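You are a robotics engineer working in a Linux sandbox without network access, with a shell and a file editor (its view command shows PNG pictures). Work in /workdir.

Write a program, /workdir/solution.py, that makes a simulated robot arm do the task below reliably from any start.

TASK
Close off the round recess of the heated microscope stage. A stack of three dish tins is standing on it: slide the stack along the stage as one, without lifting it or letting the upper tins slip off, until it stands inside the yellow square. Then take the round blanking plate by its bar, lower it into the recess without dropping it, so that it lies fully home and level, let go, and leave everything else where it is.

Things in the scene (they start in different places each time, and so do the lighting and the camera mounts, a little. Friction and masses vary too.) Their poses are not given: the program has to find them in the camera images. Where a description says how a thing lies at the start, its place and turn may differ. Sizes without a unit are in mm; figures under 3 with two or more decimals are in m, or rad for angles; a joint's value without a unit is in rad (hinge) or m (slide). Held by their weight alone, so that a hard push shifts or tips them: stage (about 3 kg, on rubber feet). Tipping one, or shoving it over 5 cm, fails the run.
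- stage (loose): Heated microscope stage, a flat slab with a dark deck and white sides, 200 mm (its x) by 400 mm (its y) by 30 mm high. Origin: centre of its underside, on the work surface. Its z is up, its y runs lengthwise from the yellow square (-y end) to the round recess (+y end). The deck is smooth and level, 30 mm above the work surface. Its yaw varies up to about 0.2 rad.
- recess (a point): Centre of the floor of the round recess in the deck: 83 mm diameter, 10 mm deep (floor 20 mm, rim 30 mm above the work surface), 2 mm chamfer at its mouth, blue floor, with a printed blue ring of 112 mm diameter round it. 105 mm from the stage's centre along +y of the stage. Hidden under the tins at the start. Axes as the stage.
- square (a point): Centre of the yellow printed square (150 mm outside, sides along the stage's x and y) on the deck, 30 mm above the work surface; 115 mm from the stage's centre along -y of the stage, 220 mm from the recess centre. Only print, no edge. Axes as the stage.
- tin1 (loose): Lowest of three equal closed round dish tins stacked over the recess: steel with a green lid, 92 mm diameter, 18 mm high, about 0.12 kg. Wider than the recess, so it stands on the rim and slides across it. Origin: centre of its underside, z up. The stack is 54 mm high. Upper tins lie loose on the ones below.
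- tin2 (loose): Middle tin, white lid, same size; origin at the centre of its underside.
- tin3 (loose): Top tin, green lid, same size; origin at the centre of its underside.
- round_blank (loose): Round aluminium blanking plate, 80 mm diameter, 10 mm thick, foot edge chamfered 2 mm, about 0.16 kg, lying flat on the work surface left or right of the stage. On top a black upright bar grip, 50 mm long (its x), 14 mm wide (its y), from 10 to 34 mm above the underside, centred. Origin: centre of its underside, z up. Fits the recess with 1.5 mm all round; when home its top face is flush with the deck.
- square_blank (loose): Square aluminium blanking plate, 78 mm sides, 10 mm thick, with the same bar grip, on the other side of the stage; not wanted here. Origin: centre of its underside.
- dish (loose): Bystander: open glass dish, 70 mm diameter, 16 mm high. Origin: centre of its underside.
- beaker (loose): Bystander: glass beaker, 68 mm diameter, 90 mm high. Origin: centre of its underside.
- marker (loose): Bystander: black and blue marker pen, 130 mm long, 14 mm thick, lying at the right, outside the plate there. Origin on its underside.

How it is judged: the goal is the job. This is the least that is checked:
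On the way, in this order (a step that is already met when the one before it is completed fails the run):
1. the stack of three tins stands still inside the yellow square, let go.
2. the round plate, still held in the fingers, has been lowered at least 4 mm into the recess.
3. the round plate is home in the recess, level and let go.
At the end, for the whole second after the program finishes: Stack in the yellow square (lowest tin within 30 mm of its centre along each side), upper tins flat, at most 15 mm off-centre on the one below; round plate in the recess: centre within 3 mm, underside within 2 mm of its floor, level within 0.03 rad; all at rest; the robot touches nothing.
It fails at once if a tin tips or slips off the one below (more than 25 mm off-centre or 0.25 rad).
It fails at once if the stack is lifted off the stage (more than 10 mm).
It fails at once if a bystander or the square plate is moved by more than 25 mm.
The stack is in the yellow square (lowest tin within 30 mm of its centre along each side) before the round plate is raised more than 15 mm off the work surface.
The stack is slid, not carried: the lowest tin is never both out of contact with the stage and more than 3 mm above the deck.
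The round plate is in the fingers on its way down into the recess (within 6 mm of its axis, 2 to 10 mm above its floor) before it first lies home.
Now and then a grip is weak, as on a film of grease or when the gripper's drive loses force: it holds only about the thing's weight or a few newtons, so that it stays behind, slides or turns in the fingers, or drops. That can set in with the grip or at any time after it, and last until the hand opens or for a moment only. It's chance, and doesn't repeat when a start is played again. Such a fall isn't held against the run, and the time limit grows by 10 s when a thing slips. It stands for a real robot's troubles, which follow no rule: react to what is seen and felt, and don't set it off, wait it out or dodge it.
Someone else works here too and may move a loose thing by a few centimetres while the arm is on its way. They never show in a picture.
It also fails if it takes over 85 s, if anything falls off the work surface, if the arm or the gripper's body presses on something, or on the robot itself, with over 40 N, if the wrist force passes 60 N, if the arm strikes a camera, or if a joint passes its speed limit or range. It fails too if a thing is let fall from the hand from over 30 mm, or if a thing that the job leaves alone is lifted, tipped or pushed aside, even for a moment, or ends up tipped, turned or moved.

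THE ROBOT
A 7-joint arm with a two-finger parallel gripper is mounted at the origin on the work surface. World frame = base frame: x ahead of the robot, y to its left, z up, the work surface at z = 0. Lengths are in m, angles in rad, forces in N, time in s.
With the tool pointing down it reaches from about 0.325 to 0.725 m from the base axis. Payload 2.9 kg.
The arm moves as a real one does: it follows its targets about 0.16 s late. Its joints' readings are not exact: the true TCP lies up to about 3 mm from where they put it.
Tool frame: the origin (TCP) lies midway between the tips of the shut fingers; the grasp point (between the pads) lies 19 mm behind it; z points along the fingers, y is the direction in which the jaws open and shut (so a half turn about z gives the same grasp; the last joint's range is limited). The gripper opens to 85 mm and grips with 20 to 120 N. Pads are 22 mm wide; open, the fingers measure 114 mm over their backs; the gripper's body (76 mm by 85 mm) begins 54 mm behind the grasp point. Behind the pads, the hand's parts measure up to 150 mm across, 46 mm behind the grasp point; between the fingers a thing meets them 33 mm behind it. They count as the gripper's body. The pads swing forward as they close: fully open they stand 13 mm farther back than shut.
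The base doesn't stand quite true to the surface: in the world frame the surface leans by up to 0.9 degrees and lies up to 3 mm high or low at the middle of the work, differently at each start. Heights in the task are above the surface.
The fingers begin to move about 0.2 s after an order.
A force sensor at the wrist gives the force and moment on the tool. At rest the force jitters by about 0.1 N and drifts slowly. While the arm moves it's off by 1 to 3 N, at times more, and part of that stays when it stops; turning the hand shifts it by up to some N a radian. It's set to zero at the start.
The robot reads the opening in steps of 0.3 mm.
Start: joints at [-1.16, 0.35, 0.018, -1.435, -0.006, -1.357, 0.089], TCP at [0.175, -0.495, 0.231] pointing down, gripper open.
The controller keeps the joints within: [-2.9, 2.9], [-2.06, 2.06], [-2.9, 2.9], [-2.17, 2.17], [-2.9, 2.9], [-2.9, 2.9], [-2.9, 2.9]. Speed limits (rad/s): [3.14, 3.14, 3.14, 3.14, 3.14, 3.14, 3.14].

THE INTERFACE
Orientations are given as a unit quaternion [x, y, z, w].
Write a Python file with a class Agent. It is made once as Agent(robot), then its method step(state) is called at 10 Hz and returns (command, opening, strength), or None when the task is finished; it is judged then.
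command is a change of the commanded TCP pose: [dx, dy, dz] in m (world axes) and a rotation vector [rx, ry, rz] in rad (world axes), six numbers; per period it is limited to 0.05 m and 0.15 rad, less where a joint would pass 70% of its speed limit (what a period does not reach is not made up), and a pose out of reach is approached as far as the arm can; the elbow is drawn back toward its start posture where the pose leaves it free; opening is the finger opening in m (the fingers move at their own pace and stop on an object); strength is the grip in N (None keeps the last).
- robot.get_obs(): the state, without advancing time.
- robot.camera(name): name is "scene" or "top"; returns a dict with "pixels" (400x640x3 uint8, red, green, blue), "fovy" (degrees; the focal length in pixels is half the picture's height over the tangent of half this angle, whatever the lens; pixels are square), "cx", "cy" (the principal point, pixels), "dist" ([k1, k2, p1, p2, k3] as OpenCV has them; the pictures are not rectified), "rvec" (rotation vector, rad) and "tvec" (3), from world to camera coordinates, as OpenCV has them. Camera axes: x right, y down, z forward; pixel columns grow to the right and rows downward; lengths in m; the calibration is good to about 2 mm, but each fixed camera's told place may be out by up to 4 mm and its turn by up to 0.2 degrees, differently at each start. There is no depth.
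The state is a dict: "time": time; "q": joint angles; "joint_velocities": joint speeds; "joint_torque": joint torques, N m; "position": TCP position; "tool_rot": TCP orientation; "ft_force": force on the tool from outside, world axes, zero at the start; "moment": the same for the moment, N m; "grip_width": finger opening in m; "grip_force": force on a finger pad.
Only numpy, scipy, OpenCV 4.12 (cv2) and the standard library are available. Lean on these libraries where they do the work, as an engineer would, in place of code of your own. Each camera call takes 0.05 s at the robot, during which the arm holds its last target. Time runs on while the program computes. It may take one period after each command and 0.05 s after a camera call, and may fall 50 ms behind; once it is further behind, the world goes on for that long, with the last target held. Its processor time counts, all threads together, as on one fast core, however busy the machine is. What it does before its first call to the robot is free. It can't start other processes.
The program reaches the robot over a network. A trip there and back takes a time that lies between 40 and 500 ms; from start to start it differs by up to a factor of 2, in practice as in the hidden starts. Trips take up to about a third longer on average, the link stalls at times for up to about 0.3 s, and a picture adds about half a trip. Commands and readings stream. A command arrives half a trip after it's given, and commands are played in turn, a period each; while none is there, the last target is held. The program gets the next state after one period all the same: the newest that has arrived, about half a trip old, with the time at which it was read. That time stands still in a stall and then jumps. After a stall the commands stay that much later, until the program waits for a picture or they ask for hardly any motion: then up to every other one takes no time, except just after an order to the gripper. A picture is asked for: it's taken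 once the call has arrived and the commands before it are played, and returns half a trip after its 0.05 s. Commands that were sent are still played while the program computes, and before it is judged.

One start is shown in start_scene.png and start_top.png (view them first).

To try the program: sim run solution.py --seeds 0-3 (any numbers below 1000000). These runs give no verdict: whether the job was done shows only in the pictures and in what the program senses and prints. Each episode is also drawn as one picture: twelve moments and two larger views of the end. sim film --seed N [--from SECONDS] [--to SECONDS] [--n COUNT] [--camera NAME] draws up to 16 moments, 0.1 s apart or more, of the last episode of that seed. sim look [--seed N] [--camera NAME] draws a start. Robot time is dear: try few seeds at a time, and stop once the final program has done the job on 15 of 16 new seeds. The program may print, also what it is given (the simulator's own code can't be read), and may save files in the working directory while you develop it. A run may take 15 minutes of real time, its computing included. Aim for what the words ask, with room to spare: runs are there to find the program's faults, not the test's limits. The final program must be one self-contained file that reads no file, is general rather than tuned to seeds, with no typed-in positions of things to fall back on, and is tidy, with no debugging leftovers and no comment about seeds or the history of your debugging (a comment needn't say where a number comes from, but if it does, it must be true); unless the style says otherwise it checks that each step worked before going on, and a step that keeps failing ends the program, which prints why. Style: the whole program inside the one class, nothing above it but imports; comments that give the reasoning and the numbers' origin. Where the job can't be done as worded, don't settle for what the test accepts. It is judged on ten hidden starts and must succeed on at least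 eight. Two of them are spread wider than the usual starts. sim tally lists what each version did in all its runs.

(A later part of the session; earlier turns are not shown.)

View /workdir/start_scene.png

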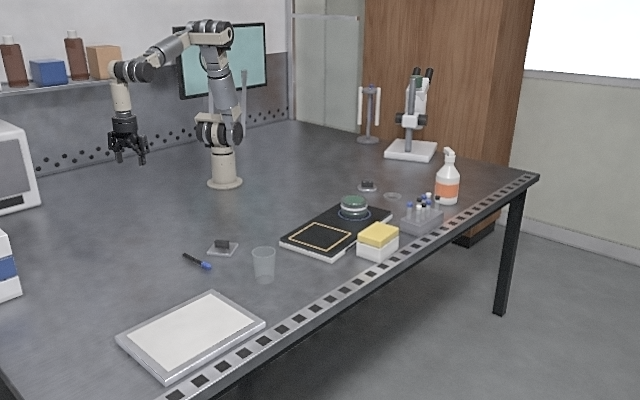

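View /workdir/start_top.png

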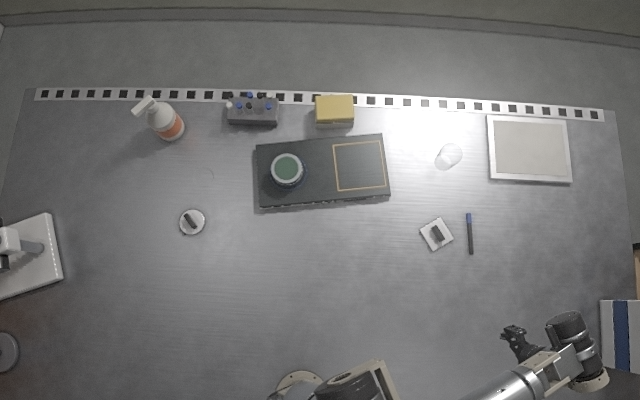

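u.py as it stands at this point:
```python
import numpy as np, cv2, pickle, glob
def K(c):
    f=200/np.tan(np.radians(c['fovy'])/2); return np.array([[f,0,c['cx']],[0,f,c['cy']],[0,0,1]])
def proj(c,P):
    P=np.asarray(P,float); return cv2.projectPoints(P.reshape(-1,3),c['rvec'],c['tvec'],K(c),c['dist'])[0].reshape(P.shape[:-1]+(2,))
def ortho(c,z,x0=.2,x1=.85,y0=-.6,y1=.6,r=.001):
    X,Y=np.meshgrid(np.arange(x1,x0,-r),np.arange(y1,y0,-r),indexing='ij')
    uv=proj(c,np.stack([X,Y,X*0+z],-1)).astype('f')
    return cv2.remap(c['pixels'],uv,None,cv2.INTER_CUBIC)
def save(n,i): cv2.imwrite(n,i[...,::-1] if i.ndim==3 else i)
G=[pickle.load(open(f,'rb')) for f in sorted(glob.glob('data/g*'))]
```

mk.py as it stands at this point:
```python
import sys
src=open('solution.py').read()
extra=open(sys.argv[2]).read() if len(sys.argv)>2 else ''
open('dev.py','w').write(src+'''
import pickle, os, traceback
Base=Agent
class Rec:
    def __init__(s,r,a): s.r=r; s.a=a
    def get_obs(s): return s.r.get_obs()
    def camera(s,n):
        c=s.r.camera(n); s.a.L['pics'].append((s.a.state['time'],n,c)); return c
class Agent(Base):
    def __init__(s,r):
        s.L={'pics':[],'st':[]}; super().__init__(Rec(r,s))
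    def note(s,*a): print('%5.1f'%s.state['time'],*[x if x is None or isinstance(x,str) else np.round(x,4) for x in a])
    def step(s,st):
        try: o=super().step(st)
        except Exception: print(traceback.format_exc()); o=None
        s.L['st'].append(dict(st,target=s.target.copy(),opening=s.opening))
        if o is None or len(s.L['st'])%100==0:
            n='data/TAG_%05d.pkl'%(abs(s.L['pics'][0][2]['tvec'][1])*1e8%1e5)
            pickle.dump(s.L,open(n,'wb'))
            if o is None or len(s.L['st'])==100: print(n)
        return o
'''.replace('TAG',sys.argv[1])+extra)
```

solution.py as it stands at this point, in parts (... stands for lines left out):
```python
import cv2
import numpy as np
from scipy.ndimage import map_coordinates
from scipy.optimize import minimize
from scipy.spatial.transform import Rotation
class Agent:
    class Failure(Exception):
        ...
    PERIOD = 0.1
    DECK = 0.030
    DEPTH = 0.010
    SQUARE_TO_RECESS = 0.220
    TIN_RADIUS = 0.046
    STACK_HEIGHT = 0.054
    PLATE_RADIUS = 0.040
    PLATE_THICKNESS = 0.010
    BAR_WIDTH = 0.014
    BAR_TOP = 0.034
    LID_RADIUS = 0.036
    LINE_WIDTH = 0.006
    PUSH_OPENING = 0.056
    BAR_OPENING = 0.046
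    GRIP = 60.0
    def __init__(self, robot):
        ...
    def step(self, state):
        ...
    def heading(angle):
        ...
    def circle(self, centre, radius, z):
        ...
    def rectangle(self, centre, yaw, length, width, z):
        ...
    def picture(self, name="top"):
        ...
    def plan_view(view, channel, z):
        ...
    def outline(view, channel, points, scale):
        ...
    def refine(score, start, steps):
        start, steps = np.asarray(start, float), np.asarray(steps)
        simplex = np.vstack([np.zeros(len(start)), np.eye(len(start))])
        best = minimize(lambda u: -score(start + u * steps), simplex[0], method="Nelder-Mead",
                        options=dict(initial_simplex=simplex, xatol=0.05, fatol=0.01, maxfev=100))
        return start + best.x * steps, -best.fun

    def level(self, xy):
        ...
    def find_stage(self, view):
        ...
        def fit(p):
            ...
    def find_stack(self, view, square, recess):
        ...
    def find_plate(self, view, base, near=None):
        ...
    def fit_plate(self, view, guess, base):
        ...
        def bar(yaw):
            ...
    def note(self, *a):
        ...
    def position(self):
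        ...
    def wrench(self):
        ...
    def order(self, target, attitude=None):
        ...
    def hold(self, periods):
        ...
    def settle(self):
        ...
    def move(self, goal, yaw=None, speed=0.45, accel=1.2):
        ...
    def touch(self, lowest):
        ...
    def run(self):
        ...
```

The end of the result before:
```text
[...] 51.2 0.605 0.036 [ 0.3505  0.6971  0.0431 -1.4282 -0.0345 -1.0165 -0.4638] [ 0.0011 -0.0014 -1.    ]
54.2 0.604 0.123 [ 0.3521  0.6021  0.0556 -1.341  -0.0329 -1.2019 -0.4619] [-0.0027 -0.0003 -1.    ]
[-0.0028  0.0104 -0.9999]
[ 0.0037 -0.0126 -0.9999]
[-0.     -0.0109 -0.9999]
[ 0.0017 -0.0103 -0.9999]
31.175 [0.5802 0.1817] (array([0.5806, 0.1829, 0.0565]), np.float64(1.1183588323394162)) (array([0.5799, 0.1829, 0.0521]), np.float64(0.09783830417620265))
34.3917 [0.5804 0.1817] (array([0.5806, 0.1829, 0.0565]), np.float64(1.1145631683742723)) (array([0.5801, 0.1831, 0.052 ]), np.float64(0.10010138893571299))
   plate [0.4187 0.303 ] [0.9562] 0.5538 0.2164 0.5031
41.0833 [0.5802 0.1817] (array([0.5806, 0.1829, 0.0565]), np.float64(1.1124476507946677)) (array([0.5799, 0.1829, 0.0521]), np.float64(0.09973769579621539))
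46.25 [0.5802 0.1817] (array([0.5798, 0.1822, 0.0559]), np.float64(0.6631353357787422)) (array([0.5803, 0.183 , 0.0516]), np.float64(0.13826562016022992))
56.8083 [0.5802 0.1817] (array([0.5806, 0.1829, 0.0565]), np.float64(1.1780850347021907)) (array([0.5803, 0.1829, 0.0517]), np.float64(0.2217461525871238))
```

```bash
cd /workdir; cat > solution.py <<'E'
import cv2
import numpy as np
from scipy.interpolate import PchipInterpolator
from scipy.ndimage import map_coordinates
from scipy.optimize import minimize
from scipy.spatial.transform import Rotation


class Agent:
    """Slides the tins into the yellow square, then seats the round plate in the recess.

    Places come from the top camera; heights come from touch, as the surface leans and the
    camera has no depth. The job is a generator that yields one command a period, so it reads
    from top to bottom. Units are m, rad, N and s.
    """

    class Failure(Exception):
        """The job cannot go on."""

    class Retry(Exception):
        """This try at a step went wrong; the step starts again from a fresh look."""

    # From the task's description.
    PERIOD = 0.1
    DECK = 0.030
    DECK_HALF = np.array([0.100, 0.200])
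    SQUARE_AT = np.array([0.0, -0.115])
    RECESS_AT = np.array([0.0, 0.105])
    SQUARE_SIDE = 0.150
    RECESS_DEPTH = 0.010
    RING_RADIUS = 0.056
    TIN_RADIUS = 0.046
    STACK_HEIGHT = 0.054
    PLATE_RADIUS = 0.040
    PLATE_THICKNESS = 0.010
    OTHER_PLATE_SIDE = 0.078
    BAR_LENGTH, BAR_WIDTH, BAR_TOP = 0.050, 0.014, 0.034
    PAD_WIDTH = 0.022

    # Read off the top camera's pictures.
    LID_RADIUS = 0.035
    LINE_WIDTH = 0.006

    # The tins are wider than the jaws, so they are pushed. At this opening the pads' inner
    # edges meet them 37 degrees to either side: a V that keeps the stack on its line.
    PUSH_OPENING = 0.056
    # 16 mm of play on each side of the bar, while both tips still land on the plate.
    BAR_OPENING = 0.046
    GRIP = 60.0
    # The fingertips clear the stack (84 mm) and the beaker (90 mm), lean included.
    TRAVEL_Z = 0.115
    # Wrist sensor above the TCP: moment over force, as seen in sideways contacts.
    SENSOR_ARM = 0.18
    TRIES = 4

    def __init__(self, robot):
        cv2.setNumThreads(1)
        self.robot = robot
        self.state = None
        self.target = self.attitude = None  # the commanded TCP pose
        self.opening = self.PUSH_OPENING
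        self.view = None                    # the latest picture
        self.levels = []                    # x, y, z of the work surface, from touches
        self.offset = np.zeros(2)           # a place by the arm's readings less by the camera's
        self.square = self.recess = self.stage_yaw = self.stack = None
        self.plate = self.plate_yaw = None
        self.job = self.run()

    def step(self, state):
        self.state = state
        try:
            return next(self.job), self.opening, self.GRIP
        except StopIteration:
            print("Done: the stack is in the square and the round plate is home.")
        except self.Failure as reason:
            print(f"Stopped: {reason}.")
        return None

    # ------------------------------------------------------------------ the job

    def run(self):
        self.resync()
        yield from self.attempt("finding the stage", self.first_look)
        yield from self.attempt("sliding the stack", self.slide_stack)
        yield from self.attempt("seating the plate", self.seat_plate)
        if not self.stack_in_square():
            yield from self.attempt("sliding the stack back", self.slide_stack)

    def attempt(self, name, action):
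        for _ in range(self.TRIES):
            try:
                return (yield from action())
            except self.Retry as reason:
                print(f"{self.state['time']:.1f} s, {name}: {reason}")
                yield from self.rise()
        raise self.Failure(f"{name} failed {self.TRIES} times")

    def first_look(self):
        yield from self.hold(1)
        if not self.look():
            raise self.Retry("the yellow square or the stack is not to be seen")
        self.find_plate()

    def slide_stack(self):
        self.opening = self.PUSH_OPENING
        yield from self.get_behind_stack()
        # In the V, the stack's centre lies this far ahead of the TCP.
        ahead = self.PAD_WIDTH / 2 + np.sqrt(self.TIN_RADIUS ** 2 - (self.PUSH_OPENING / 2) ** 2)
        way, z = self.unit(self.square - self.stack), self.target[2]
        rest = yield from self.hold(1)

        def sliding_freely():
            # The whole stack weighs under 4 N, so its friction is well below this.
            if np.linalg.norm((self.wrench() - rest)[:3]) > 12:
                raise self.Retry("the push meets resistance")

        # Only friction holds the upper tins: meet the stack slowly, start and stop gently.
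        yield from self.move([self.at(self.stack - (ahead - 0.004) * way, z)],
                             speed=0.035, check=sliding_freely)
        yield from self.move([self.at(self.square - ahead * way, z)],
                             speed=0.085, check=sliding_freely)
        yield from self.settle()
        pushed_to = self.position()[:2] + ahead * way
        yield from self.move([self.target - np.r_[0.025 * way, 0]], accel=0.5)
        yield from self.survey(self.recess if self.plate is None else self.plate, self.grasp_yaw())
        if not self.stack_in_square():
            raise self.Retry("the stack is not inside the square")
        # The arm knows where it left the stack and the camera sees it: that calibrates one to
        # the other. More than their stated errors add up to means that the stack has moved.
        self.note("offset", pushed_to - self.stack, "stack err", self.stack - self.square)
        if np.linalg.norm(pushed_to - self.stack) < 0.013:
            self.offset = pushed_to - self.stack

    def get_behind_stack(self):
        """Ends with the fingertips behind the stack, halfway up the lowest tin."""
        way = self.unit(self.square - self.stack)
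        yaw = self.jaw_yaw(np.arctan2(way[1], way[0]), self.stack)
        aimed_at = self.stack
        # 17 mm between pads and tins covers the errors of camera and arm.
        gap = (self.TIN_RADIUS + self.PAD_WIDTH / 2 + 0.017) * way
        behind = self.stack - gap

        def confirm(tolerance):
            if self.look() and np.linalg.norm(self.stack - aimed_at) > tolerance:
                raise self.Retry("the stack has been moved")

        # Feel for the deck where the push starts or, if that is too near its edge, in front.
        spots = [behind] if self.levels or self.on_deck(behind, 0.008) else [self.stack + gap, behind]
        for spot in spots:
            yield from self.rise()
            yield from self.move([self.at(spot, self.TRAVEL_Z)], yaw)
            yield from self.settle()
            confirm(0.005)
            tips = self.DECK - self.tip_setback()
            if not self.levels:
                # Untouched, the deck's height is known to 11 mm: 3 offset, 5 lean, 3 arm.
                yield from self.move([self.at(spot, tips + 0.013)], accel=0.6)
                z = yield from self.touch(tips - 0.015)
                self.levels.append([*spot, z - tips])
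                self.note("deck level", z - tips)
        yield from self.move([self.at(behind, self.level(behind) + tips + 0.008)], accel=0.6)
        yield from self.settle()
        confirm(0.008)

    def seat_plate(self):
        yield from self.locate_plate()
        if not self.stack_in_square():
            yield from self.attempt("sliding the stack back", self.slide_stack)
            yield from self.locate_plate()
        hang = yield from self.grasp_plate()
        yield from self.carry_plate(hang)
        if not (yield from self.insert_plate(hang)):
            yield from self.park_plate(hang)
            raise self.Retry("the plate would not go in")
        yield from self.release()
        yield from self.locate_plate()
        self.note("final", self.plate - self.recess, self.stack - self.square)
        # Home it has 1.5 mm of play; as much again is left for the picture.
        if np.linalg.norm(self.plate - self.recess) > 0.003:
            raise self.Retry("the plate does not lie centred in the recess")

    def locate_plate(self):
        """Looks from beside the plate's last known place, then with the arm further aside."""
        near = self.recess if self.plate is None else self.plate
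        for aside in (0.075, 0.22, -0.35):
            yield from self.survey(near, self.grasp_yaw(), aside)
            if self.find_plate():
                return
        raise self.Retry("the round plate is not to be seen")

    def grasp_plate(self):
        """Returns how far the plate's underside hangs below the TCP."""
        self.opening = self.BAR_OPENING
        base = self.support(self.plate)
        tips = base + self.PLATE_THICKNESS - self.tip_setback()
        expected = self.level(self.plate) + tips
        # The lean makes this height uncertain by up to 12 mm.
        over_bar = expected + self.BAR_TOP - self.PLATE_THICKNESS + 0.014
        yield from self.move([self.at(self.plate, self.TRAVEL_Z - 0.015), self.at(self.plate, over_bar + 0.015)],
                             self.grasp_yaw(), accel=0.8)
        yield from self.settle()
        # Mostly half the rim still shows past the hand. If the plate is not seen, the bar may
        # be under a finger, so feel the whole way down.
        self.look()
        seen = self.fit_plate(self.plate, least=0.25)
        confirmed = seen is not None and np.linalg.norm(seen[0] - self.plate) < 0.004
        if not confirmed:
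            aimed_at, hover = self.plate, self.target
            yield from self.locate_plate()
            if np.linalg.norm(self.plate - aimed_at) > 0.003:
                raise self.Retry("the plate has been moved")
            yield from self.move([self.at(self.plate, self.TRAVEL_Z - 0.015), hover], accel=0.8)
        yield from self.move([self.at(self.plate, expected + 0.014)], accel=0.5)
        z = yield from self.touch(expected - 0.016)
        self.note("plate level", z - tips, z - expected)
        if z > expected + 0.013:
            raise self.Retry("the fingers landed on the bar")
        if base == 0:
            # With its true height the picture places the plate better.
            self.levels.append([*self.plate, z - tips])
        # The pads swing forward as they close; they are to end 3 mm above the plate.
        yield from self.move([self.at(self.plate, z + self.tip_setback() + 0.003)])
        yield from self.settle()
        hang = self.position()[2] - (z + self.tip_setback()) + self.PLATE_THICKNESS
        self.opening = 0.0
        yield from self.wait_for(lambda: self.state["grip_force"] > self.GRIP / 2, 15)
        yield from self.hold(2)
        self.note("grip", self.state["grip_width"], self.state["grip_force"], hang)
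        if abs(self.state["grip_width"] - self.BAR_WIDTH) > 0.004 or self.state["grip_force"] < self.GRIP / 2:
            yield from self.release()
            raise self.Retry("no firm grip on the bar")
        return hang

    def carry_plate(self, hang):
        """Carries the plate low, and round the stack, so that a slip does little harm."""
        z = self.level(self.recess) + self.DECK + hang + 0.016
        route = [self.plate, self.recess]
        if self.clearance(route) < 0.035:
            # A lane on the robot's side, 10 mm off the stage's edge, kept within reach.
            lane = [self.from_stage([-0.15, y]) for y in (-0.20, -0.115, 0.0)
                    if y > self.to_stage(self.plate)[1]]
            route[1:1] = [p * max(1, 0.335 / np.linalg.norm(p)) for p in lane]
            if self.clearance(route) < 0.02:
                z += self.STACK_HEIGHT
        yield from self.move([np.r_[self.target[:2], z]], accel=0.35, check=self.check_held)
        yield from self.move([self.at(p, z) for p in route[1:]], speed=0.28, accel=0.5, check=self.check_held)
        yield from self.settle()
        self.check_held()
        self.look()

    def check_held(self):
        """Fingers that have lost the bar close; until then the plate is where the hand is."""
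        if self.state["grip_width"] < self.BAR_WIDTH - 0.005:
            raise self.Retry("the plate slipped from the fingers")
        self.plate = self.position()[:2] - self.offset

    def insert_plate(self, hang):
        """Lowers the plate, steering it by feel; returns whether it reached the floor.

        Play and chamfers take up 5.5 mm. Whatever holds the plate up, rim or chamfer, bears on
        its side away from the recess's centre, so it is moved away from the point of contact.
        """
        rim = self.level(self.recess) + self.DECK + hang
        yield from self.move([self.at(self.recess, rim + 0.007)], accel=0.3, check=self.check_held)
        yield from self.settle()
        rest = yield from self.hold(2)
        start = self.target[:2]
        for _ in range(80):
            self.check_held()
            load = self.wrench() - rest
            force, depth = load[:3], rim - self.position()[2]
            moment = load[3:] - np.cross([0, 0, -self.SENSOR_ARM - hang], force)
            sideways = np.linalg.norm(force[:2])
            shift, z = np.zeros(2), self.creep(0.0008)
            if force[2] > 2.5:
                self.note("ins", depth, force, np.array([-moment[1], moment[0]]) / force[2], self.target[:2] - start)
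                # The chamfers end 4 mm down; from 7 mm only the floor can bear.
                if depth > 0.007 and force[2] > max(4.0, sideways):
                    return True
                # The arm gives about 5 N a millimetre, so this presses with about 7 N.
                z = max(z, self.position()[2] - 0.0014)
                if depth <= 0.007:
                    shift = -0.0005 * self.unit(np.array([-moment[1], moment[0]]))
            if sideways > 2 + max(force[2], 0) * (depth <= 0.007):
                # More than friction: a wall, so give way to it.
                shift = 0.0003 * self.unit(force[:2])
            if np.linalg.norm(self.target[:2] - start) > 0.018:
                break
            yield self.order(np.r_[self.target[:2] + shift, z])
        return False

    def park_plate(self, hang):
        """Sets the plate down between recess and stack, to be taken afresh."""
        rim = self.level(self.recess) + self.DECK + hang
        z = self.position()[2] + self.RECESS_DEPTH + 0.006
        self.plate = self.from_stage([0.0, 0.010])
        yield from self.move([np.r_[self.target[:2], z]])
        yield from self.move([self.at(self.plate, z)], accel=0.5)
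        yield from self.touch(rim - 0.010)
        yield from self.release()

    def release(self):
        # Take the pressure off first, or the hand springs down as the fingers open.
        yield self.order(self.position())
        yield from self.hold(3)
        self.opening = self.BAR_OPENING
        if not (yield from self.wait_for(lambda: self.state["grip_width"] > self.opening - 0.005, 25)):
            raise self.Failure("the fingers do not open")

    def survey(self, near, yaw, aside=0.075):
        """Looks, with the arm swung aside from near: outward, away from the camera's line of sight."""
        azimuth, radius = np.arctan2(near[1], near[0]), np.clip(np.linalg.norm(near), 0.36, 0.68)
        # The wrist's motor sticks out to the left, so the left is the better side to go to.
        side = 1 if near[1] > self.view["eye"][1] - 0.12 else -1
        for extra in (0.0, 0.12, 0.24):
            swing = side * (aside + np.copysign(extra, aside)) / radius
            goal = np.r_[radius * self.heading(azimuth + swing), self.TRAVEL_Z]
            if np.linalg.norm(goal - self.target) > 0.01:
                yield from self.rise()
                yield from self.move([goal], yaw)
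                yield from self.settle()
            if self.look():
                return
        raise self.Retry("the yellow square or the stack is not to be seen")

    # ----------------------------------------------------------------- geometry

    @staticmethod
    def heading(angle):
        return np.array([np.cos(angle), np.sin(angle)])

    @staticmethod
    def unit(vector):
        return vector / max(np.linalg.norm(vector), 1e-9)

    def at(self, seen, z):
        """The arm's coordinates of a place that the camera gave."""
        return np.r_[seen + self.offset, z]

    def stage_axes(self):
        return self.heading(self.stage_yaw + np.array([0, np.pi / 2]))

    def to_stage(self, point):
        return (point - self.square) @ self.stage_axes() + self.SQUARE_AT

    def from_stage(self, point):
        return self.square + self.stage_axes() @ (point - self.SQUARE_AT)

    def on_deck(self, point, margin=0.0):
        return np.all(np.abs(self.to_stage(point)) < self.DECK_HALF - margin)

    def stack_in_square(self):
        """At 20 mm off-centre the tins are still clear of the yellow line."""
        return np.abs(self.to_stage(self.stack) - self.SQUARE_AT).max() < 0.020

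    def support(self, point):
        """Height above the work surface of the underside of a plate lying at point."""
        if np.linalg.norm(point - self.recess) < 0.006:
            return self.DECK - self.RECESS_DEPTH
        return self.DECK if self.on_deck(point) else 0.0

    def level(self, point):
        """Height of the work surface: the likeliest plane through the touches so far.

        The spreads assumed are 4 mm in height, 0.008 in slope (half the greatest lean) and
        0.7 mm in each touch.
        """
        if not self.levels:
            return 0.0
        known = np.array(self.levels)
        spots, query = known[:, :2] - known[0, :2], point - known[0, :2]
        gram = 0.004 ** 2 + 0.008 ** 2 * spots @ spots.T + 0.0007 ** 2 * np.eye(len(spots))
        return (0.004 ** 2 + 0.008 ** 2 * spots @ query) @ np.linalg.solve(gram, known[:, 2])

    def clearance(self, route):
        """Least gap between the stack and a plate carried along route."""
        points = np.vstack([np.linspace(a, b, 50) for a, b in zip(route, route[1:])])
        return np.linalg.norm(points - self.stack, axis=1).min() - self.TIN_RADIUS - self.PLATE_RADIUS

    def tip_setback(self):
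        """How far the open tips stand behind the TCP: an arc, 13 mm at the full 85 mm."""
        return 0.013 * (self.opening / 0.085) ** 2.5

    @staticmethod
    def jaw_yaw(yaw, place):
        """Of the two equal grasps, the one that leaves the last joint nearer its middle."""
        azimuth = np.arctan2(place[1], place[0])
        return azimuth + (yaw - azimuth + np.pi / 2) % np.pi - np.pi / 2

    def grasp_yaw(self):
        """The hand keeps this yaw from the grasp to the recess."""
        return None if self.plate is None else self.jaw_yaw(self.plate_yaw, self.plate + self.recess)

    def circle(self, centre, radius, z):
        ring = centre + radius * self.heading(np.linspace(0, 2 * np.pi, 40, endpoint=False)).T
        return np.c_[ring, np.full(len(ring), z)]

    def rectangle(self, centre, yaw, length, width, z):
        along, across = self.heading(yaw) * length / 2, self.heading(yaw + np.pi / 2) * width / 2
        return np.array([[*(centre + i * along + j * across), z]
                         for i, j in ((1, 1), (-1, 1), (-1, -1), (1, -1))])

    # ------------------------------------------------------------------- motion

    def position(self):
        return np.array(self.state["position"], float)

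    def wrench(self):
        return np.r_[self.state["ft_force"], self.state["moment"]]

    def resync(self):
        """Commands are only changes, so their sum is pinned to the readings of the arm at rest."""
        self.target, self.attitude = self.position(), Rotation.from_quat(self.state["tool_rot"])

    def order(self, target, attitude=None):
        attitude = self.attitude if attitude is None else attitude
        command = np.r_[target - self.target, (attitude * self.attitude.inv()).as_rotvec()]
        self.target, self.attitude = target, attitude
        return command

    def hold(self, periods):
        """Stays put; returns the mean wrench."""
        readings = []
        for _ in range(periods):
            yield np.zeros(6)
            readings.append(self.wrench())
        return np.mean(readings, axis=0)

    def wait_for(self, condition, periods):
        for _ in range(periods):
            yield np.zeros(6)
            if condition():
                return True
        return False

    def settle(self):
        """Waits until the arm, touching nothing firm, has caught up with its commands."""
        yield from self.hold(4)  # the arm's lag and the link's
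        for _ in range(20):
            before, then = self.position(), self.state["time"]
            yield np.zeros(6)
            # Under 4 mm/s. In a stall the time stands still, which does not pass.
            if np.linalg.norm(self.position() - before) < 0.004 * (self.state["time"] - then):
                break
        # Within 1.5 mm and 0.005 rad the difference is the joints' friction, not a lost command.
        turn = Rotation.from_quat(self.state["tool_rot"]) * self.attitude.inv()
        if np.linalg.norm(self.position() - self.target) > 0.0015 or turn.magnitude() > 0.005:
            self.note("resync", self.position() - self.target, turn.as_rotvec())
            self.resync()

    def move(self, waypoints, yaw=None, speed=0.5, accel=1.2, check=None):
        """Moves smoothly from rest to rest through the waypoints, the tool pointing down."""
        points = np.array([self.target, *waypoints])
        marks = np.r_[0, np.cumsum(np.linalg.norm(np.diff(points, axis=0), axis=1) + 1e-6)]
        path, length = PchipInterpolator(marks, points), marks[-1]
        first = self.attitude
        if yaw is None:
            yaw = first.as_euler("xyz")[2]
        turn = (Rotation.from_euler("xz", [np.pi, yaw]) * first.inv()).as_rotvec()
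        # The cubic ease peaks at 1.5 times its mean speed, and at an acceleration of 6 L / T^2.
        # A second a radian keeps the wrist under half its speed limit.
        duration = max(1.5 * length / speed, np.sqrt(6 * length / accel), np.linalg.norm(turn))
        for u in np.linspace(0, 1, int(duration / self.PERIOD) + 2)[1:]:
            if check:
                check()
            share = u * u * (3 - 2 * u)
            yield self.order(path(share * length), Rotation.from_rotvec(share * turn) * first)

    def rise(self):
        if self.target[2] < self.TRAVEL_Z - 0.008:
            yield from self.move([np.r_[self.target[:2], self.TRAVEL_Z]], accel=0.8)

    def creep(self, stride):
        """The next height going down. It leads the last reading by 5 mm at most, which at
        about 5 N a millimetre bounds the force however late the readings come."""
        return max(self.target[2] - stride, self.position()[2] - 0.005)

    def touch(self, lowest):
        """Goes down until something bears 3 N; returns the TCP's height there."""
        yield from self.settle()
        rest = yield from self.hold(1)
        for _ in range(80):
            if self.wrench()[2] - rest[2] > 3:
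                z = self.position()[2]
                yield self.order(np.r_[self.target[:2], z])
                return z
            if self.position()[2] < lowest:
                break
            yield self.order(np.r_[self.target[:2], self.creep(0.001)])
        raise self.Retry("the hand felt nothing where it should have")

    # ------------------------------------------------------------------- vision

    def look(self):
        """Takes a picture and updates the stage and the stack; returns whether both showed."""
        view = {key: np.asarray(value, float) for key, value in self.robot.camera("top").items()}
        rgb = np.float32(view["pixels"])
        focal = len(rgb) / 2 / np.tan(np.radians(view["fovy"]) / 2)
        view["K"] = np.array([[focal, 0, view["cx"]], [0, focal, view["cy"]], [0, 0, 1]])
        view["R"] = cv2.Rodrigues(view["rvec"])[0]
        view["eye"] = -view["R"].T @ view["tvec"]
        # Logarithms make contrasts independent of the lighting; the 15 quiets noise in the dark.
        red, green, blue = cv2.split(np.log(rgb + 15))
        view["light"] = np.log(cv2.cvtColor(rgb, cv2.COLOR_RGB2GRAY) + 15)
        view["yellow"] = (red + green) / 2 - blue
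        view["green"] = green - (red + blue) / 2
        self.view = view
        return self.find_stage() and self.find_stack()

    def plan_view(self, channel, z):
        """The level plane at height z, over all the arm's reach, as a picture with columns
        along x and rows along y. Returns it, its corner's place and its cell size."""
        view, cell, corner, size = self.view, 0.002, np.array([0.15, -0.75]), (340, 750)
        grid = np.array([[cell, 0, corner[0]], [0, cell, corner[1]], [0, 0, z]])
        to_camera = view["R"] @ grid + np.outer(view["tvec"], [0, 0, 1])
        maps = cv2.initUndistortRectifyMap(view["K"], view["dist"], np.linalg.inv(to_camera),
                                           np.eye(3), size, cv2.CV_32FC1)
        plan = cv2.remap(view[channel], *maps, cv2.INTER_LINEAR, borderMode=cv2.BORDER_REPLICATE)
        return plan, corner, cell

    def outline(self, points, scale=0.4, channel="light"):
        """How much brighter the picture is just inside the points' silhouette than just outside.

        From -1 to 1. Contrast saturates at scale, so that glints and shadows cannot outvote
        the rest of the outline.
        """
        view = self.view
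        pixels = cv2.projectPoints(points, view["rvec"], view["tvec"], view["K"], view["dist"])[0]
        hull = pixels[cv2.convexHull(np.float32(pixels), returnPoints=False)[:, 0], 0]
        sides = np.roll(hull, -1, axis=0) - hull
        lengths = np.linalg.norm(sides, axis=1)
        inward = 0.7 * np.c_[-sides[:, 1], sides[:, 0]] / lengths[:, None]
        count = 120 // len(points)
        edge = hull + sides * ((np.arange(count) + 0.5) / count)[:, None, None]
        probes = np.array([edge + inward, edge - inward])
        inside, outside = map_coordinates(view[channel], [probes[..., 1], probes[..., 0]],
                                          order=1, mode="nearest")
        return np.tanh((inside - outside) / scale).mean(axis=0) @ lengths / lengths.sum()

    @staticmethod
    def refine(score, start, steps=0.002):
        """Climbs from start to the nearest peak of score; returns its place and its height."""
        start, steps = np.asarray(start, float), np.asarray(steps)
        simplex = np.vstack([np.zeros(len(start)), np.eye(len(start))])
        best = minimize(lambda u: -score(start + u * steps), simplex[0], method="Nelder-Mead",
                        options=dict(initial_simplex=simplex, xatol=0.05, fatol=0.01, maxfev=100))
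        return start + best.x * steps, -best.fun

    def find_stage(self):
        plan, corner, cell = self.plan_view("yellow", self.DECK)
        # The top-hat keeps thin yellow lines and drops broad yellow things.
        lines = np.minimum(cv2.morphologyEx(plan, cv2.MORPH_TOPHAT, np.ones((11, 11))), 0.25)
        lines, cell = cv2.pyrDown(lines), 2 * cell
        outer, middle, inner = self.SQUARE_SIDE - self.LINE_WIDTH * np.arange(3)
        matches = []
        for yaw in np.linspace(-0.48, 0.48, 17):
            pattern = np.zeros((61, 61), np.uint8)
            corners = self.rectangle(np.zeros(2), yaw, middle, middle, 0)[:, :2] / cell + 30
            cv2.polylines(pattern, [np.int32(corners * 16)], True, 255, 1, cv2.LINE_AA, shift=4)
            pattern = np.float32(pattern / pattern.sum())
            _, peak, _, at = cv2.minMaxLoc(cv2.filter2D(lines, -1, pattern - pattern.mean()))
            matches.append((peak, *(corner + cell * np.array(at)), yaw))
        guess = np.array(max(matches)[1:])
        z = self.level(guess[:2]) + self.DECK
        pose, quality = self.refine(
            lambda p: self.outline(self.rectangle(p[:2], p[2], outer, outer, z))
            - self.outline(self.rectangle(p[:2], p[2], inner, inner, z)),
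            guess, [0.002, 0.002, 0.02])
        # A square in full view scores about 1.7; over half of it has to show.
        if quality < 0.9:
            self.note("no stage", pose, quality)
            return False
        self.square, self.stage_yaw = pose[:2], pose[2]
        self.recess = self.from_stage(self.RECESS_AT)
        # The ring, when in full view, places the recess better than the square 220 mm away.
        z = self.level(self.recess) + self.DECK
        ring, contrast = self.refine(
            lambda p: self.outline(self.circle(p, self.RING_RADIUS + 0.002, z))
            - self.outline(self.circle(p, self.RING_RADIUS - 0.002, z)), self.recess, 0.001)
        self.note("stage", pose, quality, "ring", ring - self.recess, contrast)
        if contrast > 0.5 and np.linalg.norm(ring - self.recess) < 0.004:
            self.recess = ring
        return True

    def find_stack(self):
        """The top tin: a green disc in a steel rim, somewhere over the deck."""
        z = self.level(self.recess if self.stack is None else self.stack) + self.DECK + self.STACK_HEIGHT
        plan, corner, cell = self.plan_view("green", z)
        radius = np.hypot(*np.mgrid[-25:26, -25:26]) * cell
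        lid, rim = radius < self.LID_RADIUS, np.abs(radius - self.TIN_RADIUS) < 0.004
        response = cv2.filter2D(plan, -1, np.float32(lid / lid.sum() - rim / rim.sum()))
        deck = self.rectangle(self.from_stage(np.zeros(2)), self.stage_yaw, *2 * self.DECK_HALF, z)
        mask = cv2.fillConvexPoly(np.zeros(plan.shape, np.uint8), np.int32((deck[:, :2] - corner) / cell), 1)
        _, greenness, _, at = cv2.minMaxLoc(response, mask)
        centre, quality = self.refine(
            lambda p: self.outline(self.circle(p, self.LID_RADIUS, z), 0.1, "green")
            + self.outline(self.circle(p, self.TIN_RADIUS, z)), corner + cell * np.array(at))
        self.note("  stack", centre, quality, greenness)
        # In full view these are about twice as high.
        if greenness < 0.06 or quality < 0.65:
            return False
        self.stack = centre
        return True

    def find_plate(self):
        """Tries the best few circles of the plate's size, wherever they are."""
        # Between the heights of a plate on the work surface and on the deck.
        z = self.DECK - self.PLATE_THICKNESS
        plan, corner, cell = self.plan_view("light", z)
        gx, gy = cv2.Sobel(plan, -1, 1, 0), cv2.Sobel(plan, -1, 0, 1)
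        strength = np.hypot(gx, gy) + 0.15
        dy, dx = np.mgrid[-23:24, -23:24] * cell
        rim = np.exp(-((np.hypot(dx, dy) - self.PLATE_RADIUS) / cell) ** 2)
        rim /= -rim.sum() * self.PLATE_RADIUS
        response = (cv2.filter2D(gx / strength, -1, np.float32(rim * dx))
                    + cv2.filter2D(gy / strength, -1, np.float32(rim * dy)))
        # Only circles with something narrow and dark in the middle: the bar.
        dark = cv2.dilate(cv2.morphologyEx(plan, cv2.MORPH_BLACKHAT, np.ones((17, 17))), np.ones((3, 3)))
        response *= np.minimum(cv2.blur(dark, (5, 5)) / 0.35, 1)
        for _ in range(6):
            at = cv2.minMaxLoc(response)[3]
            cv2.circle(response, at, 15, 0, -1)
            guess = corner + cell * np.array(at)
            top = self.level(guess) + self.support(guess) + self.PLATE_THICKNESS
            found = self.fit_plate(self.along_ray(guess, z, top))
            if found:
                self.plate, self.plate_yaw = found
                return True
        return False

    def along_ray(self, point, assumed, actual):
        """Where a point placed at an assumed height lies if it has the actual one."""
        eye = self.view["eye"]
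        return eye[:2] + (point - eye[:2]) * (eye[2] - actual) / (eye[2] - assumed)

    def fit_plate(self, guess, least=0.4):
        """Centre and yaw of a round plate near guess, or None if rim or bar score under least."""
        z = self.level(guess) + self.support(guess)
        top, side = z + self.PLATE_THICKNESS, self.OTHER_PLATE_SIDE
        # Aluminium on steel shows faintly, hence the small contrast scale.
        centre, roundness = self.refine(
            lambda p: self.outline(self.circle(p, self.PLATE_RADIUS, top), 0.15), guess)

        def bar(yaw):
            return -self.outline(np.vstack([self.rectangle(centre, yaw, self.BAR_LENGTH, self.BAR_WIDTH, h)
                                            for h in (top, z + self.BAR_TOP)]), 0.3)

        (yaw,), darkness = self.refine(lambda p: bar(p[0]), [max(np.arange(0, np.pi, 0.1), key=bar)], 0.05)
        _, squareness = self.refine(lambda p: self.outline(self.rectangle(p, yaw, side, side, top), 0.15), centre)
        self.note("  plate", centre, yaw, roundness, squareness, darkness)
        return (centre, yaw) if min(roundness, darkness) > least and roundness > squareness else None

    def note(self, *a):
        pass
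E
python3 - <<'E'
s=open('/workdir/solution.py').read()
s=s.replace('''            # With its true height the picture places the plate better.
            self.levels.append([*self.plate, z - tips])
''','''            self.levels.append([*self.plate, z - tips])
        self.plate = self.along_ray(self.plate, expected, z)
''')
s=s.replace('''If the plate is not seen, the bar may
        # be under a finger, so feel the whole way down.''','''If the plate is not where it was, or
        # is hidden, step aside for a proper look.''')
open('/workdir/solution.py','w').write(s)
E
cat > off.py <<'E'
from u import *
import time, solution
np.set_printoptions(precision=4,suppress=True,linewidth=200)
class R:
    def camera(s,n): return s.c
class A(solution.Agent):
    def note(s,*a): print('  ',*[np.round(x,4) if not isinstance(x,str) else x for x in a])
r=R()
def V(c):
    r.c=c; a=A(r); a.look(); return a
if __name__=='__main__':
  for g in G:
        t=time.process_time();print(V(g['top'][0]).find_plate(),time.process_time()-t)
E
python3 off.py | grep -v sta; python3 mk.py b; sim run dev.py --seeds 1-4
```

```text
     plate [ 0.5835 -0.2954] 1.5516 0.8937 0.0793 0.838
True 0.17015042299999994
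     plate [ 0.3868 -0.445 ] 0.4984 0.9188 0.1329 0.7668
True 0.15818416300000004
     plate [0.4476 0.3362] 0.6141 0.8409 0.1 0.9165
True 0.14790466199999996
     plate [0.4178 0.3032] 0.8781 0.9292 0.1564 0.8538
True 0.158426521
     plate [ 0.4726 -0.3548] 3.0438 0.9184 0.1841 0.8084
True 0.15339382699999993
     plate [0.3886 0.3896] 2.775 0.8769 0.2243 0.7707
True 0.15402458899999982
     plate [ 0.4838 -0.3106] 2.4953 0.5657 0.96 0.8138
     plate [0.795 0.467] 2.7984 0.378 0.261 0.1613
     plate [ 0.1561 -0.6971] 0.8469 0.2464 0.2272 0.1086
     plate [ 0.1885 -0.6477] 1.7953 0.2708 0.1778 0.1249
     plate [0.3663 0.4427] 0.1062 0.6298 0.0652 0.9463
True 0.20957676199999975
     plate [0.6186 0.3169] 1.2859 0.8833 0.179 0.7739
True 0.13650591400000023
seed 1: stopped at 18.83 s: the arm or the gripper's body pressed on something with over 40 N (arm forearm on table_c0) (18.83 s, 0.23 s of it while the program computed)
  peaks (forces smoothed over 0.04 s; joint_speed as a share of its limit): {'wrist_N': 12.23, 'joint_speed': 0.7}
  printed:
      0.1 stage [ 0.5911 -0.0138  0.1808] 1.7024 ring [ 0.0005 -0.0002] 0.6051
      0.1   stack [0.5512 0.201 ] 1.2158 0.1362
      0.1   plate [ 0.5835 -0.2954] 1.5516 0.8956 0.0849 0.8387
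      3.8 resync [ 0.0006 -0.0028  0.0055] [0.0084 0.0007 0.0022]
      3.8 stage [ 0.5911 -0.0138  0.1811] 1.6781 ring [ 0.0005 -0.0002] 0.5992
      3.8   stack [0.5513 0.2007] 1.1272 0.135
      7.8 deck level -0.0011
      8.8 stage [ 0.5913 -0.0138  0.1815] 1.6839 ring [0.0005 0.    ] 0.5977
      8.8   stack [0.5515 0.2012] 1.2301 0.1324
    data/b_84383.pkl
seed 2: ran (46.02 s, 0.64 s of it while the program computed)
  peaks (forces smoothed over 0.04 s; joint_speed as a share of its limit): {'wrist_N': 14.49, 'joint_speed': 0.29}; upsets: ['round_blank was moved 19 mm at 17.8 s']
  printed:
      0.0 stage [ 0.4989 -0.1215 -0.1647] 1.8564 ring [0.0001 0.0003] 0.7039
      0.0   stack [0.5363 0.096 ] 1.3393 0.1288
      0.0   plate [ 0.3868 -0.445 ] 0.4953 0.9216 0.1242 0.7806
      3.6 resync [-0.0034 -0.0043  0.0055] [ 0.0078 -0.0035 -0.0054]
      3.6 stage [ 0.4986 -0.1218 -0.1627] 1.8086 ring [0.0005 0.0006] 0.7074
      3.6   stack [0.5368 0.0958] 1.1959 0.1265
      8.1 deck level 0.0005
      9.1 stage [ 0.4988 -0.1214 -0.1636] 1.8263 ring [0.0002 0.0002] 0.7309
      9.1   stack [0.5366 0.0958] 1.1809 0.1177
    data/b_00919.pkl
     19.6 stage [ 0.4985 -0.1218 -0.1632] 1.8338 ring [0.0011 0.0007] 0.8521
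     19.6   stack [ 0.5033 -0.1216] 1.3267 0.1359
     19.6 offset [-0.0045  0.0012] stack err [0.0048 0.0003]
     19.6 stage [ 0.4988 -0.1215 -0.1636] 1.8423 ring [0.0004 0.0005] 0.8157
     19.6   stack [ 0.5034 -0.1209] 1.277 0.1348
     19.6   plate [ 0.4032 -0.4538] 0.4938 0.9229 0.1381 0.7659
     22.0 resync [-0.0003  0.0013 -0.0017] [ 0.0036  0.0005 -0.001 ]
     22.0 stage [ 0.4988 -0.1215 -0.1646] 1.8478 ring [0.0003 0.0005] 0.8246
     22.0   stack [ 0.5033 -0.1211] 1.273 0.1355
     22.0   plate [ 0.4019 -0.4547] 0.4922 0.2226 0.0529 0.272
     24.6 resync [ 0.0009 -0.0009  0.0018] [-0.0026 -0.0026  0.0004]
     24.6 stage [ 0.4987 -0.1215 -0.164 ] 1.8441 ring [0.0005 0.0005] 0.8279
     24.6   stack [ 0.5033 -0.1211] 1.2759 0.1348
     24.6   plate [ 0.4032 -0.4539] 0.4922 0.9179 0.1356 0.7729
     29.6 plate level -0.0065 -0.007
     31.7 grip 0.0125 62.8848 0.0126
     37.1 stage [ 0.4993 -0.1217 -0.1635] 1.7797 ring [-0.0002  0.0007] 0.6449
     37.1   stack [ 0.504  -0.1212] 1.325 0.132
     41.0 ins 0.0089 [ 0.4565 -0.4617  4.3905] [-0.0238  0.0051] [0. 0.]
     44.4 stage [ 0.4994 -0.1217 -0.164 ] 1.786 ring [0.     0.0007] 0.8151
     44.4   stack [ 0.5039 -0.1211] 1.2866 0.1336
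     44.4   plate [0.5337 0.0977] 0.525 0.999 0.3532 0.8308
     44.4 final [-0.0016  0.0017] [0.0045 0.0006]
    Done: the stack is in the square and the round plate is home.
    data/b_00919.pkl
seed 3: ran (39.43 s, 0.49 s of it while the program computed)
  peaks (forces smoothed over 0.04 s; joint_speed as a share of its limit): {'wrist_N': 14.96, 'joint_speed': 0.42}; upsets: ['round_blank was moved 25 mm at 17.0 s']
  printed:
      0.1 stage [ 0.6322 -0.2311  0.0325] 1.8128 ring [-0.0006  0.0004] 0.6085
      0.1   stack [ 0.6206 -0.0118] 1.339 0.1355
      0.1   plate [0.4477 0.3362] 0.6109 0.8409 0.103 0.917
      3.1 resync [-0.0032 -0.004   0.0056] [-0.0122 -0.0002 -0.0068]
      3.1 stage [ 0.6322 -0.2311  0.0326] 1.8094 ring [-0.0006  0.0003] 0.6391
      3.1   stack [ 0.6209 -0.0119] 1.2866 0.1344
      5.1 resync [-0.002   0.0005 -0.0015] [0.001  0.0044 0.001 ]
      7.1 deck level -0.0018
      8.1 resync [0.0018 0.0002 0.001 ] [ 0.0006 -0.0035 -0.0007]
      8.1 stage [ 0.6327 -0.2313  0.0323] 1.7878 ring [-0.0007  0.0007] 0.6611
      8.1   stack [ 0.6214 -0.0122] 1.2957 0.1309
    data/b_03010.pkl
     19.3 stage [ 0.6328 -0.2314  0.0337] 1.7785 ring [0.0005 0.0008] 0.7927
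     19.3   stack [ 0.6327 -0.2349] 1.329 0.1363
     19.3 offset [0.0001 0.0037] stack err [-0.0001 -0.0035]
     19.3 stage [ 0.6328 -0.2313  0.0327] 1.7776 ring [0.0004 0.0008] 0.7839
     19.3   stack [ 0.6327 -0.2349] 1.3249 0.1359
     19.3   plate [0.4353 0.3584] 0.5984 0.8982 0.2268 0.9118
     21.9 stage [ 0.6327 -0.2314  0.033 ] 1.7763 ring [0.0004 0.0008] 0.7831
     21.9   stack [ 0.6327 -0.2349] 1.3262 0.1355
     21.9   plate [0.4352 0.3586] 0.6578 0.5486 0.1319 0.675
     25.6 plate level -0.0036 -0.0019
     27.3 grip 0.0125 63.2345 0.013
     31.1 stage [ 0.6324 -0.2312  0.0325] 1.7839 ring [-0.0004 -0.    ] 0.5064
     31.1   stack [ 0.6324 -0.2347] 1.3349 0.1354
     34.9 ins 0.0101 [1.7737 1.18   7.2084] [0.0189 0.0036] [0.0021 0.0001]
     37.9 resync [ 0.0004 -0.0011  0.001 ] [ 0.0008 -0.0011 -0.0014]
     37.9 stage [ 0.6324 -0.2312  0.0329] 1.7907 ring [0.0006 0.0006] 0.8176
     37.9   stack [ 0.6324 -0.2347] 1.3247 0.1358
     37.9   plate [ 0.6242 -0.0091] 0.5953 0.9898 0.3946 0.744
     37.9 final [-0.0016  0.0016] [-0.     -0.0035]
    Done: the stack is in the square and the round plate is home.
    data/b_03010.pkl
seed 4: ran (42.54 s, 0.63 s of it while the program computed)
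  peaks (forces smoothed over 0.04 s; joint_speed as a share of its limit): {'wrist_N': 12.46, 'joint_speed': 0.25}
  printed:
      0.1 stage [ 0.6406 -0.224  -0.1689] 1.6622 ring [0.0007 0.0001] 0.5833
      0.1   stack [ 0.6798 -0.0098] 1.2953 0.1328
      0.1   plate [ 0.4726 -0.3548] 3.0438 0.9196 0.1827 0.8042
      3.9 resync [-0.0009 -0.0054  0.003 ] [ 0.0035 -0.0051 -0.0013]
      3.9 stage [ 0.6405 -0.224  -0.169 ] 1.6388 ring [0.0005 0.0001] 0.5776
      3.9   stack [ 0.6801 -0.0096] 1.2087 0.1315
      6.1 resync [-0.      0.0031 -0.0003] [ 0.0008 -0.0011  0.0039]
      7.8 deck level 0.0003
      8.9 stage [ 0.6404 -0.224  -0.1691] 1.6467 ring [0.0005 0.0001] 0.6048
      8.9   stack [ 0.6801 -0.0097] 1.2185 0.1307
    data/b_72986.pkl
     18.4 stage [ 0.6405 -0.224  -0.1687] 1.6428 ring [0.0002 0.0001] 0.8789
     18.4   stack [ 0.6391 -0.2275] 1.2734 0.1165
     18.4 offset [0.0019 0.0035] stack err [-0.0014 -0.0034]
     18.4 stage [ 0.6405 -0.224  -0.1687] 1.6428 ring [0.0002 0.0001] 0.864
     18.4   stack [ 0.6391 -0.2275] 1.275 0.1164
     18.4   plate [ 0.4726 -0.3547] 3.0453 0.9226 0.2462 0.7961
     21.1 stage [ 0.6405 -0.2241 -0.1684] 1.6367 ring [0.0002 0.0001] 0.8772
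     21.1   stack [ 0.6392 -0.2274] 1.2831 0.1161
     21.1   plate [ 0.4699 -0.3552] 1.2516 0.0277 0.0169 0.0945
     23.6 resync [ 0.0008 -0.0009  0.0011] [-0.0019 -0.0016 -0.0006]
     23.6 stage [ 0.6405 -0.224  -0.1688] 1.6461 ring [0.0002 0.    ] 0.8629
     23.6   stack [ 0.6392 -0.2274] 1.2716 0.1157
     23.6   plate [ 0.4726 -0.3547] 3.0438 0.9197 0.1838 0.7965
     27.5 plate level 0.0032 0.0029
     29.4 grip 0.0128 63.6077 0.012
     34.2 stage [ 0.6401 -0.2237 -0.1687] 1.666 ring [ 0.0004 -0.0001] 0.3572
     34.2   stack [ 0.6388 -0.2272] 1.2856 0.1167
     38.0 ins 0.0098 [-1.8028 -2.1043  3.7539] [-0.0181  0.0136] [-0.0002 -0.0006]
     38.1 ins 0.0099 [-3.1148 -1.9091  8.1164] [-0.0148  0.0173] [-0.0004 -0.0008]
     40.9 resync [-0.0005  0.0022 -0.0005] [0.0024 0.0017 0.0024]
     40.9 stage [ 0.6401 -0.2237 -0.1688] 1.6669 ring [ 0.0003 -0.0003] 0.6936
     40.9   stack [ 0.6386 -0.2272] 1.285 0.1159
     40.9   plate [ 0.6781 -0.0074] 3.0938 0.9993 0.3105 0.7553
     40.9 final [ 0.0007 -0.0003] [-0.0015 -0.0035]
    Done: the stack is in the square and the round plate is home.
    data/b_72986.pkl
seed 1 drawn, picture: /workdir/pics/film_14_1.png
seed 2 drawn, picture: /workdir/pics/film_14_2.png
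seed 3 drawn, picture: /workdir/pics/film_14_3.png
seed 4 drawn, picture: /workdir/pics/film_14_4.png
4 run
```

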